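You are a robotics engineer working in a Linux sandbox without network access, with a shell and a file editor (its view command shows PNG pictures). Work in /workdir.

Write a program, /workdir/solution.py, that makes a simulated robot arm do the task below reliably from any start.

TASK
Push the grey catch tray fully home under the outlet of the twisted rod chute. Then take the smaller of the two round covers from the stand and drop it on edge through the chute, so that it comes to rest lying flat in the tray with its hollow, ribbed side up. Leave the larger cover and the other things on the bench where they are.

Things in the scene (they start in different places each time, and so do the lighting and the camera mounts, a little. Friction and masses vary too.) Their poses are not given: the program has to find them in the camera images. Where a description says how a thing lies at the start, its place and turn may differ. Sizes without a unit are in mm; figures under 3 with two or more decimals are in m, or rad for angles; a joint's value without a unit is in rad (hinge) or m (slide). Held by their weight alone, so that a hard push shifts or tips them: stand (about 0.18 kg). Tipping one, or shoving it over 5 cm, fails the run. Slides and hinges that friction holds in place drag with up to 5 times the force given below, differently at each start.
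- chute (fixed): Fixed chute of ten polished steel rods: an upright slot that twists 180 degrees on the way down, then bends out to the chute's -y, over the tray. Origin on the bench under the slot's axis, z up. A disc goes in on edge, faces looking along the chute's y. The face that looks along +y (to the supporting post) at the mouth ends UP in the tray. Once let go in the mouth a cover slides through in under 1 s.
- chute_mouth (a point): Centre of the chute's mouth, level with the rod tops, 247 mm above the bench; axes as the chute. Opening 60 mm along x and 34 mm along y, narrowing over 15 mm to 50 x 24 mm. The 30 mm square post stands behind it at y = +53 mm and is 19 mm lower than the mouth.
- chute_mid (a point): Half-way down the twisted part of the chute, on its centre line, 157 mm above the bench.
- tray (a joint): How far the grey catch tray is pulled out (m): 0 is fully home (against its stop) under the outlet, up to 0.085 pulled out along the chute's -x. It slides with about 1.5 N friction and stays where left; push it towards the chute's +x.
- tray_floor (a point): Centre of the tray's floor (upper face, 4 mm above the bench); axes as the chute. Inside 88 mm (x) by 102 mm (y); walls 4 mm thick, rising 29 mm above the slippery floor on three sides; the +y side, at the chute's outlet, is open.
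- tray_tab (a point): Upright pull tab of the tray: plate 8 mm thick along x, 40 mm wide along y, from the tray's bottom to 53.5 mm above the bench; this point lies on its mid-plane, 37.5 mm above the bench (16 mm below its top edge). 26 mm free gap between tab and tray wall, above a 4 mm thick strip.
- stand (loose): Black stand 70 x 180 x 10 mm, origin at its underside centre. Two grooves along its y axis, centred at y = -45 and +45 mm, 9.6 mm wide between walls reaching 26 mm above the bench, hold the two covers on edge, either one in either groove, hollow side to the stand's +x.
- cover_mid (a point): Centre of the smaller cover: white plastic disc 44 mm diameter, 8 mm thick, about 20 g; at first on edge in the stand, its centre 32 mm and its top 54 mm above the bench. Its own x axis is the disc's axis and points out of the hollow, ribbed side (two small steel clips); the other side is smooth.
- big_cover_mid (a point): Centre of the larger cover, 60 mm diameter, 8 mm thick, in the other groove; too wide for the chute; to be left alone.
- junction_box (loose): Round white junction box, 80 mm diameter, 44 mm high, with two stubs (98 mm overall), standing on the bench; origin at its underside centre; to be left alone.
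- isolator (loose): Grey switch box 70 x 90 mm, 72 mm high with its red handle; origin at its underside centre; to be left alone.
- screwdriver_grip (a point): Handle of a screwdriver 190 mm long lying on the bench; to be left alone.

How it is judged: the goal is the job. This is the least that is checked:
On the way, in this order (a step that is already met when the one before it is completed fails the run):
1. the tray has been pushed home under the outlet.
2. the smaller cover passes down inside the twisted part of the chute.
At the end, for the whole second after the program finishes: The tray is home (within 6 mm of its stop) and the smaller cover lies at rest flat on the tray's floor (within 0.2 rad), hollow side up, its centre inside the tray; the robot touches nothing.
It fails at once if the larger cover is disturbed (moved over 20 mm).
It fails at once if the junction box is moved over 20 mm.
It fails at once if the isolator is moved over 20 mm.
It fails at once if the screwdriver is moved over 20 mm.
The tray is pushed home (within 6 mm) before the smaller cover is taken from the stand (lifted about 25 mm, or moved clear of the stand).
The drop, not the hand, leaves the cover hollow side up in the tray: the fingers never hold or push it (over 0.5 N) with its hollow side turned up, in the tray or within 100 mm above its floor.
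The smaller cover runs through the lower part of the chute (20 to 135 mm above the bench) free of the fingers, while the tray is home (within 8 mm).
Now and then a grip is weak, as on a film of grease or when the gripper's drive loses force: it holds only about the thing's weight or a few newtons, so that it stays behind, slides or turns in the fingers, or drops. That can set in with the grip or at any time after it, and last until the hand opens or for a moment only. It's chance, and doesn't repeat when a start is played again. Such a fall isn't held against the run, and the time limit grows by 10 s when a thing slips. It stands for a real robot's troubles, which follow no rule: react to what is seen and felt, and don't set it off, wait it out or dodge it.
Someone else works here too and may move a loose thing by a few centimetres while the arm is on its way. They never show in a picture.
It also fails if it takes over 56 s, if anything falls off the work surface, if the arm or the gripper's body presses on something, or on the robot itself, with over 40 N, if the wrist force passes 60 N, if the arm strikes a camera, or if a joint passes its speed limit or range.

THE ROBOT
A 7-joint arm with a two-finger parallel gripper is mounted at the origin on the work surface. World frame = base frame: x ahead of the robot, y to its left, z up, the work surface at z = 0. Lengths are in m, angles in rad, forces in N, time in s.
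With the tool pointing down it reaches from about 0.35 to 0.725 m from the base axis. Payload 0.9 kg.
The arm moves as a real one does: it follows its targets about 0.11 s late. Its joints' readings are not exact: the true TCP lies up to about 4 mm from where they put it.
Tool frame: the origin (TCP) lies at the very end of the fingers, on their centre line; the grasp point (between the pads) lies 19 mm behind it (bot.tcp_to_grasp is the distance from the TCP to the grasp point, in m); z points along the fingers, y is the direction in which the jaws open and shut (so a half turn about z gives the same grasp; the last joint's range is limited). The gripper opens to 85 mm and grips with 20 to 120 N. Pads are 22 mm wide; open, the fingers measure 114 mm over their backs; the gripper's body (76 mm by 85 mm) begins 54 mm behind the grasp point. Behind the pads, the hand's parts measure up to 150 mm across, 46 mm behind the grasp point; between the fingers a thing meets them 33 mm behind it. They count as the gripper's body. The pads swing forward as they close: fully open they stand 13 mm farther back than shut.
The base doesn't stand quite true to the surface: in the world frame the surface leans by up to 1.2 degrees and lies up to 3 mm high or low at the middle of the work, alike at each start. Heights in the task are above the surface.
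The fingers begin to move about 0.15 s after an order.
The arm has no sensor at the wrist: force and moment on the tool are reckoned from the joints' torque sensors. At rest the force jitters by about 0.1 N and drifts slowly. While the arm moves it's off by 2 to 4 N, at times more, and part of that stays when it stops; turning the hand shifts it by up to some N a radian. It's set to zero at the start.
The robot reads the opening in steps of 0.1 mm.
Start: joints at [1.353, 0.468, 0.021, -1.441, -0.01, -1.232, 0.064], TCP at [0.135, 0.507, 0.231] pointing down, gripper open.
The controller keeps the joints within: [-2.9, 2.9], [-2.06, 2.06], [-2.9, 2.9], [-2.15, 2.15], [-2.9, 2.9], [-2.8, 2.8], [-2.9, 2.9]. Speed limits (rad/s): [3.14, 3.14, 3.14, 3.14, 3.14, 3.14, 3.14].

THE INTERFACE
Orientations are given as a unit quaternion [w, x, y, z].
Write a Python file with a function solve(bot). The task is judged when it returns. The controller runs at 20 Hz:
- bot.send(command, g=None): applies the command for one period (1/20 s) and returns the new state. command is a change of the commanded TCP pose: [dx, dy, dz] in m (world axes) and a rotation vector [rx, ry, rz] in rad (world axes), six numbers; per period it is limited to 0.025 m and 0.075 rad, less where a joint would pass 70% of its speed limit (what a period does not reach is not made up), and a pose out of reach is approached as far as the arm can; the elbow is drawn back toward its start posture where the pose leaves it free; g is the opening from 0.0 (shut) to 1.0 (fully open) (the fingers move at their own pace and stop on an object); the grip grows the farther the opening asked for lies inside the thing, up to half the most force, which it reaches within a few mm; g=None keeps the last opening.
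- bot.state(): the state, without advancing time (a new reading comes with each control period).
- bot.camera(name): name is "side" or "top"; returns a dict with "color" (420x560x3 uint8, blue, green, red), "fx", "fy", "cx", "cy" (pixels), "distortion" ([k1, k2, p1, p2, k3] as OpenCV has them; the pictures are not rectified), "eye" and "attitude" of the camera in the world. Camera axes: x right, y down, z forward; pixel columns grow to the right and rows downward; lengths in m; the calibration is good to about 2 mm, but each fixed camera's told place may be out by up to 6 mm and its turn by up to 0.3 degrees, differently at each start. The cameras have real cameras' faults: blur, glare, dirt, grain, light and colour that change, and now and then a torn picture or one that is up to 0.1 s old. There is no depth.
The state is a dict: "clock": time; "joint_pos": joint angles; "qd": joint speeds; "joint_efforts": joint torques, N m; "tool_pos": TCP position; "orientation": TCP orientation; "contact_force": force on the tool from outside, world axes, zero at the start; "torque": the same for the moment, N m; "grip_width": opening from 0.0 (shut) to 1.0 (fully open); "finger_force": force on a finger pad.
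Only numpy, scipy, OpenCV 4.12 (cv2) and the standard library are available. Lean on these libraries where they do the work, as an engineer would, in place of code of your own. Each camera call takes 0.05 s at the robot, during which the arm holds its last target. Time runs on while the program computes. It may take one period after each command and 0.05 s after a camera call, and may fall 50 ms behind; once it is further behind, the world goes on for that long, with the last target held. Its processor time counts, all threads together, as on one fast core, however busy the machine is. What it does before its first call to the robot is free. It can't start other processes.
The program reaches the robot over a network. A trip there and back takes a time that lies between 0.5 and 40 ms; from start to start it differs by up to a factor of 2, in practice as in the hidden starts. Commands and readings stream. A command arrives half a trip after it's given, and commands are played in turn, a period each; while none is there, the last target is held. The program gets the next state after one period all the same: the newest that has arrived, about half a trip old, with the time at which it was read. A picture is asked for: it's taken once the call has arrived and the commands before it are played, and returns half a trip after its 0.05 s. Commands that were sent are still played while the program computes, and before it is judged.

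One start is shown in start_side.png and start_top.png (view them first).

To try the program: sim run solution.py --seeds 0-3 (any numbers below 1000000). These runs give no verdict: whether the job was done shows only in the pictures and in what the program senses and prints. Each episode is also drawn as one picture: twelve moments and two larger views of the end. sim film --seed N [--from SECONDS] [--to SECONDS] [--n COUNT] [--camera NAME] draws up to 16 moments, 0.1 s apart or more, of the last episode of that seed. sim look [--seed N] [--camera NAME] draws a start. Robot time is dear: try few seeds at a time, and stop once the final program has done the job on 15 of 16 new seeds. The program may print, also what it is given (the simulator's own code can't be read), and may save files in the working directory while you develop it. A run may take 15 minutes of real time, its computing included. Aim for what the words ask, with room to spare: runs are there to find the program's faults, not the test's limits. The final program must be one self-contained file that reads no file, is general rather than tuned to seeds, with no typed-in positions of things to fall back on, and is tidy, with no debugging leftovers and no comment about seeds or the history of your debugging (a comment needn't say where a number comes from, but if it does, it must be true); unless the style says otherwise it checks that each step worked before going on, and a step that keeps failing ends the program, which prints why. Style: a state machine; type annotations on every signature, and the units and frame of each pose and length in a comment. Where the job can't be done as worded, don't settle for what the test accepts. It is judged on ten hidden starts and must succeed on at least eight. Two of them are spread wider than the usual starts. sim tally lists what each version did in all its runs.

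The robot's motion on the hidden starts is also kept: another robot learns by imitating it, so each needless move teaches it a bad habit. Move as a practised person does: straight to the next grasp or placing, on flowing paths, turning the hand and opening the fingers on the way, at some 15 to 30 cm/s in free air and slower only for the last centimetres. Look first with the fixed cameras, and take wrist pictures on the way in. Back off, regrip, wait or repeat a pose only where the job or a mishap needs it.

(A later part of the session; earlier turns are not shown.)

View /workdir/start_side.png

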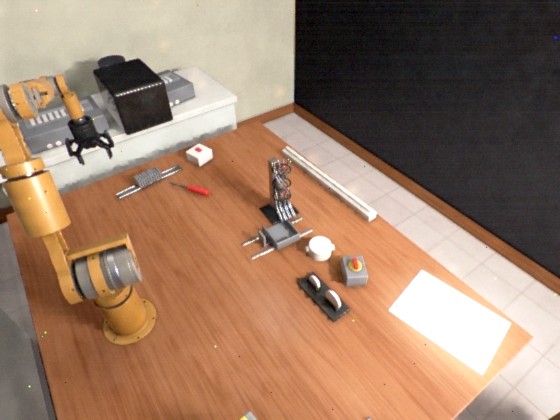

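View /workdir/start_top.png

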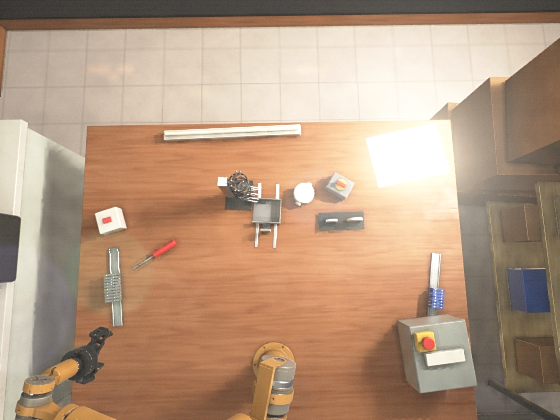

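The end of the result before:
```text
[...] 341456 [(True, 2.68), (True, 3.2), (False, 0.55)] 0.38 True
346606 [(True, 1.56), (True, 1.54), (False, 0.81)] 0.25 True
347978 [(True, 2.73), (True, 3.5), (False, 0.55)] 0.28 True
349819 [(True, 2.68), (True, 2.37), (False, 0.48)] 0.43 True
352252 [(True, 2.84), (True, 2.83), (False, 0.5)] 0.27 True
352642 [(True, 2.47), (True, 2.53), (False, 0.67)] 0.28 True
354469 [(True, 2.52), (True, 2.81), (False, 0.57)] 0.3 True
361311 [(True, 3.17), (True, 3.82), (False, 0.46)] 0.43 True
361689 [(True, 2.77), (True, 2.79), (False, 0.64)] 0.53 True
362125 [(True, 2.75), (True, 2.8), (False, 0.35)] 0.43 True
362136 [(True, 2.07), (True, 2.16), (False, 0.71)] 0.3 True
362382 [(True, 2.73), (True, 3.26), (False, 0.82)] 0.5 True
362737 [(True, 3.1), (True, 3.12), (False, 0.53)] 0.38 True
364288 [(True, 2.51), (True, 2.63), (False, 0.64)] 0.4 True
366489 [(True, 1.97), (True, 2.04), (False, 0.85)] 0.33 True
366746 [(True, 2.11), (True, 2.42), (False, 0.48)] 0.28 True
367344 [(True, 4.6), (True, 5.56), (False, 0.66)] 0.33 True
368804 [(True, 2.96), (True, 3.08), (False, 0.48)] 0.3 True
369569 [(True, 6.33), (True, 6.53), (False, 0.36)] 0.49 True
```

```bash
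cd /workdir; sim run solution.py --seeds 1000-1003; sim run solution.py --seeds 1004-1007
```

```text
seed 1000: ran (18.72 s, 1.03 s of it while the program computed)
  peaks (forces smoothed over 0.04 s; joint_speed as a share of its limit): {'wrist_N': 26.23, 'joint_speed': 0.25}
  printed:
    Done: the tray is home and the cover lies in it, hollow side up.
seed 1001: ran (18.54 s, 0.97 s of it while the program computed)
  peaks (forces smoothed over 0.04 s; joint_speed as a share of its limit): {'wrist_N': 19.65, 'joint_speed': 0.24}
  printed:
    Done: the tray is home and the cover lies in it, hollow side up.
seed 1002: ran (17.79 s, 0.9 s of it while the program computed)
  peaks (forces smoothed over 0.04 s; joint_speed as a share of its limit): {'wrist_N': 25.79, 'joint_speed': 0.22}
  printed:
    Done: the tray is home and the cover lies in it, hollow side up.
seed 1003: ran (18.26 s, 0.98 s of it while the program computed)
  peaks (forces smoothed over 0.04 s; joint_speed as a share of its limit): {'wrist_N': 22.63, 'joint_speed': 0.22}
  printed:
    Done: the tray is home and the cover lies in it, hollow side up.
seed 1000 drawn, picture: /workdir/pics/film_54_1000.png
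seed 1001 drawn, picture: /workdir/pics/film_54_1001.png
seed 1002 drawn, picture: /workdir/pics/film_54_1002.png
seed 1003 drawn, picture: /workdir/pics/film_54_1003.png
4 run
seed 1004: ran (17.62 s, 0.87 s of it while the program computed)
  peaks (forces smoothed over 0.04 s; joint_speed as a share of its limit): {'wrist_N': 18.53, 'joint_speed': 0.3}
  printed:
    Done: the tray is home and the cover lies in it, hollow side up.
seed 1005: ran (17.67 s, 0.98 s of it while the program computed)
  peaks (forces smoothed over 0.04 s; joint_speed as a share of its limit): {'wrist_N': 22.99, 'joint_speed': 0.27}
  printed:
    Done: the tray is home and the cover lies in it, hollow side up.
seed 1006: ran (17.77 s, 0.92 s of it while the program computed)
  peaks (forces smoothed over 0.04 s; joint_speed as a share of its limit): {'wrist_N': 17.04, 'joint_speed': 0.26}
  printed:
    Done: the tray is home and the cover lies in it, hollow side up.
seed 1007: ran (17.11 s, 0.89 s of it while the program computed)
  peaks (forces smoothed over 0.04 s; joint_speed as a share of its limit): {'wrist_N': 26.44, 'joint_speed': 0.32}
  printed:
    Done: the tray is home and the cover lies in it, hollow side up.
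seed 1004 drawn, picture: /workdir/pics/film_58_1004.png
seed 1005 drawn, picture: /workdir/pics/film_58_1005.png
seed 1006 drawn, picture: /workdir/pics/film_58_1006.png
seed 1007 drawn, picture: /workdir/pics/film_58_1007.png
4 run
```

```bash
cd /workdir; sim run solution.py --seeds 1008-1011 | grep -v drawn; sim run solution.py --seeds 1012-1015 | grep -v drawn; python3 - <<'E'
import cv2,glob,numpy as np
L=[]
for s in range(1000,1016):
    a=cv2.imread(glob.glob(f'pics/film_*_{s}.png')[0])[675:,:600][140:310,190:430]
    a=cv2.resize(a,None,fx=2.1,fy=2.1,interpolation=cv2.INTER_CUBIC);cv2.putText(a,str(s),(3,16),0,.6,(0,255,0));L.append(a)
cv2.imwrite('z.png',np.vstack([np.hstack(L[i:i+4]) for i in range(0,16,4)]))
E
```

View /workdir/z.png

```text
seed 1008: ran (18.75 s, 0.93 s of it while the program computed)
  peaks (forces smoothed over 0.04 s; joint_speed as a share of its limit): {'wrist_N': 25.3, 'joint_speed': 0.25}
  printed:
    Done: the tray is home and the cover lies in it, hollow side up.
seed 1009: ran (18.39 s, 0.9 s of it while the program computed)
  peaks (forces smoothed over 0.04 s; joint_speed as a share of its limit): {'wrist_N': 26.16, 'joint_speed': 0.25}
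  printed:
    Done: the tray is home and the cover lies in it, hollow side up.
seed 1010: ran (18.93 s, 0.91 s of it while the program computed)
  peaks (forces smoothed over 0.04 s; joint_speed as a share of its limit): {'wrist_N': 25.8, 'joint_speed': 0.32}
  printed:
    Done: the tray is home and the cover lies in it, hollow side up.
seed 1011: ran (16.97 s, 0.91 s of it while the program computed)
  peaks (forces smoothed over 0.04 s; joint_speed as a share of its limit): {'wrist_N': 27.16, 'joint_speed': 0.25}
  printed:
    Done: the tray is home and the cover lies in it, hollow side up.
4 run
seed 1012: ran (16.45 s, 0.91 s of it while the program computed)
  peaks (forces smoothed over 0.04 s; joint_speed as a share of its limit): {'wrist_N': 25.91, 'joint_speed': 0.25}
  printed:
    Done: the tray is home and the cover lies in it, hollow side up.
seed 1013: ran (17.96 s, 0.97 s of it while the program computed)
  peaks (forces smoothed over 0.04 s; joint_speed as a share of its limit): {'wrist_N': 23.54, 'joint_speed': 0.24}
  printed:
    Done: the tray is home and the cover lies in it, hollow side up.
seed 1014: ran (17.92 s, 0.98 s of it while the program computed)
  peaks (forces smoothed over 0.04 s; joint_speed as a share of its limit): {'wrist_N': 18.79, 'joint_speed': 0.22}
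  printed:
    Done: the tray is home and the cover lies in it, hollow side up.
seed 1015: ran (18.07 s, 0.9 s of it while the program computed)
  peaks (forces smoothed over 0.04 s; joint_speed as a share of its limit): {'wrist_N': 21.13, 'joint_speed': 0.25}
  printed:
    Done: the tray is home and the cover lies in it, hollow side up.
4 run
```

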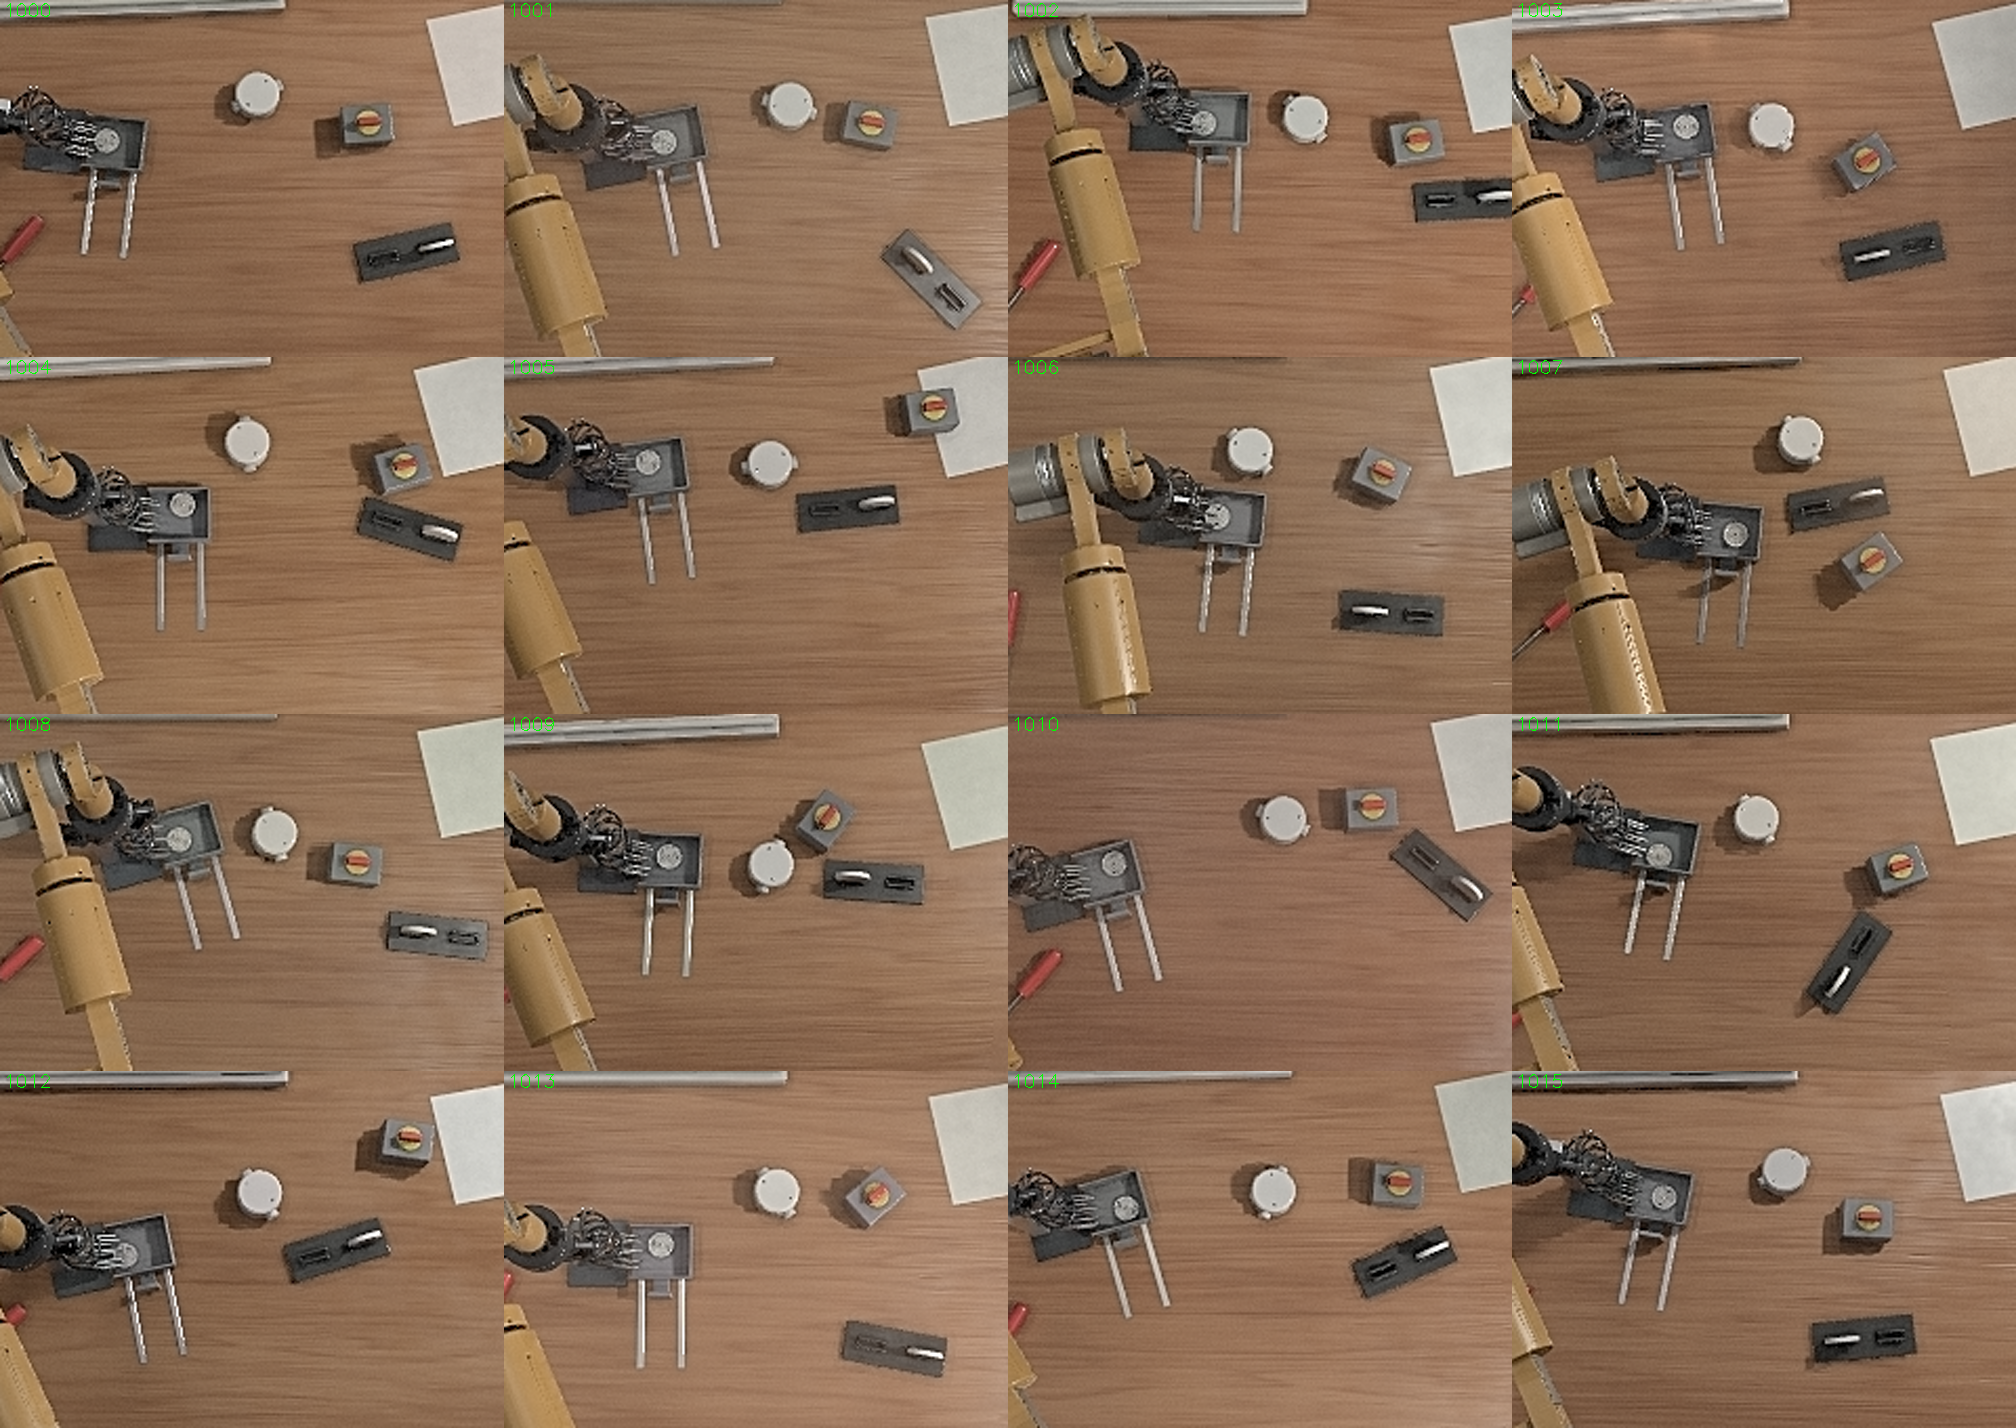

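```bash
cd /workdir; python3 - <<'E'
import ast,re
s=open('solution.py').read();t=ast.parse(s)
for n in ast.walk(t):
    if isinstance(n,ast.FunctionDef):
        if n.returns is None or any(a.annotation is None and a.arg!='self' for a in n.args.args): print('unannotated',n.name)
        if len(re.findall(r'\b'+n.name+r'\b',s))<2 and n.name.upper() not in s: print('unused?',n.name)
for c in set(re.findall(r'\b[A-Z][A-Z_0-9]{3,}\b',s)):
    if len(re.findall(r'\b'+c+r'\b',s))<2: print('once',c)
print(len(s.splitlines()),re.findall(r'seed|open\(|pickle|debug',s))
E
mkdir -p dev_files; for f in *.py *.sh z.png S.png T.png data __pycache__; do [ $f != solution.py ] && mv $f dev_files/; done; ls; sim tally | tail -25
```

```text
once BORDER_REPLICATE
once MORPH_BLACKHAT
once INTER_LINEAR
once CMP_EQ
1123 []
dev_files
pics
solution.py
start_side.png
start_top.png
versions 1-1: 8 runs
version 2, touch.py: 3 runs, on seeds 0,2,7; peak wrist force 46 N, highest fall 0 mm
version 3, dev.py: 4 runs, on seeds 0-3; peak wrist force 27 N, highest fall 88 mm
version 4, dev.py: 8 runs, on seeds 4-11; peak wrist force 27 N, highest fall 169 mm
version 5, dev.py: 4 runs, on seeds 5-8; peak wrist force 49 N, highest fall 133 mm
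version 6, probe.py: 4 runs, on seeds 12-15; peak wrist force 28 N, highest fall 79 mm
version 7, dev.py: 5 runs, on seeds 203,207-208,217,221; peak wrist force 26 N, highest fall 93 mm
version 8, dev.py: 1 runs, on seeds 20; peak wrist force 20 N, highest fall 57 mm
version 9, dev.py: 6 runs, on seeds 21-26; peak wrist force 25 N, highest fall 196 mm
version 10, dev.py: 2 runs, on seeds 27-28; peak wrist force 25 N, highest fall 62 mm
version 11, dev.py: 2 runs, on seeds 5,8; peak wrist force 61 N, highest fall 120 mm
version 12, dev.py: 3 runs, on seeds 5-6,9; peak wrist force 27 N, highest fall 120 mm
version 13, solution.py as it stands: 16 runs, on seeds 1000-1015; peak wrist force 27 N, highest fall 97 mm
mv: cannot stat '__pycache__': No such file or directory
```

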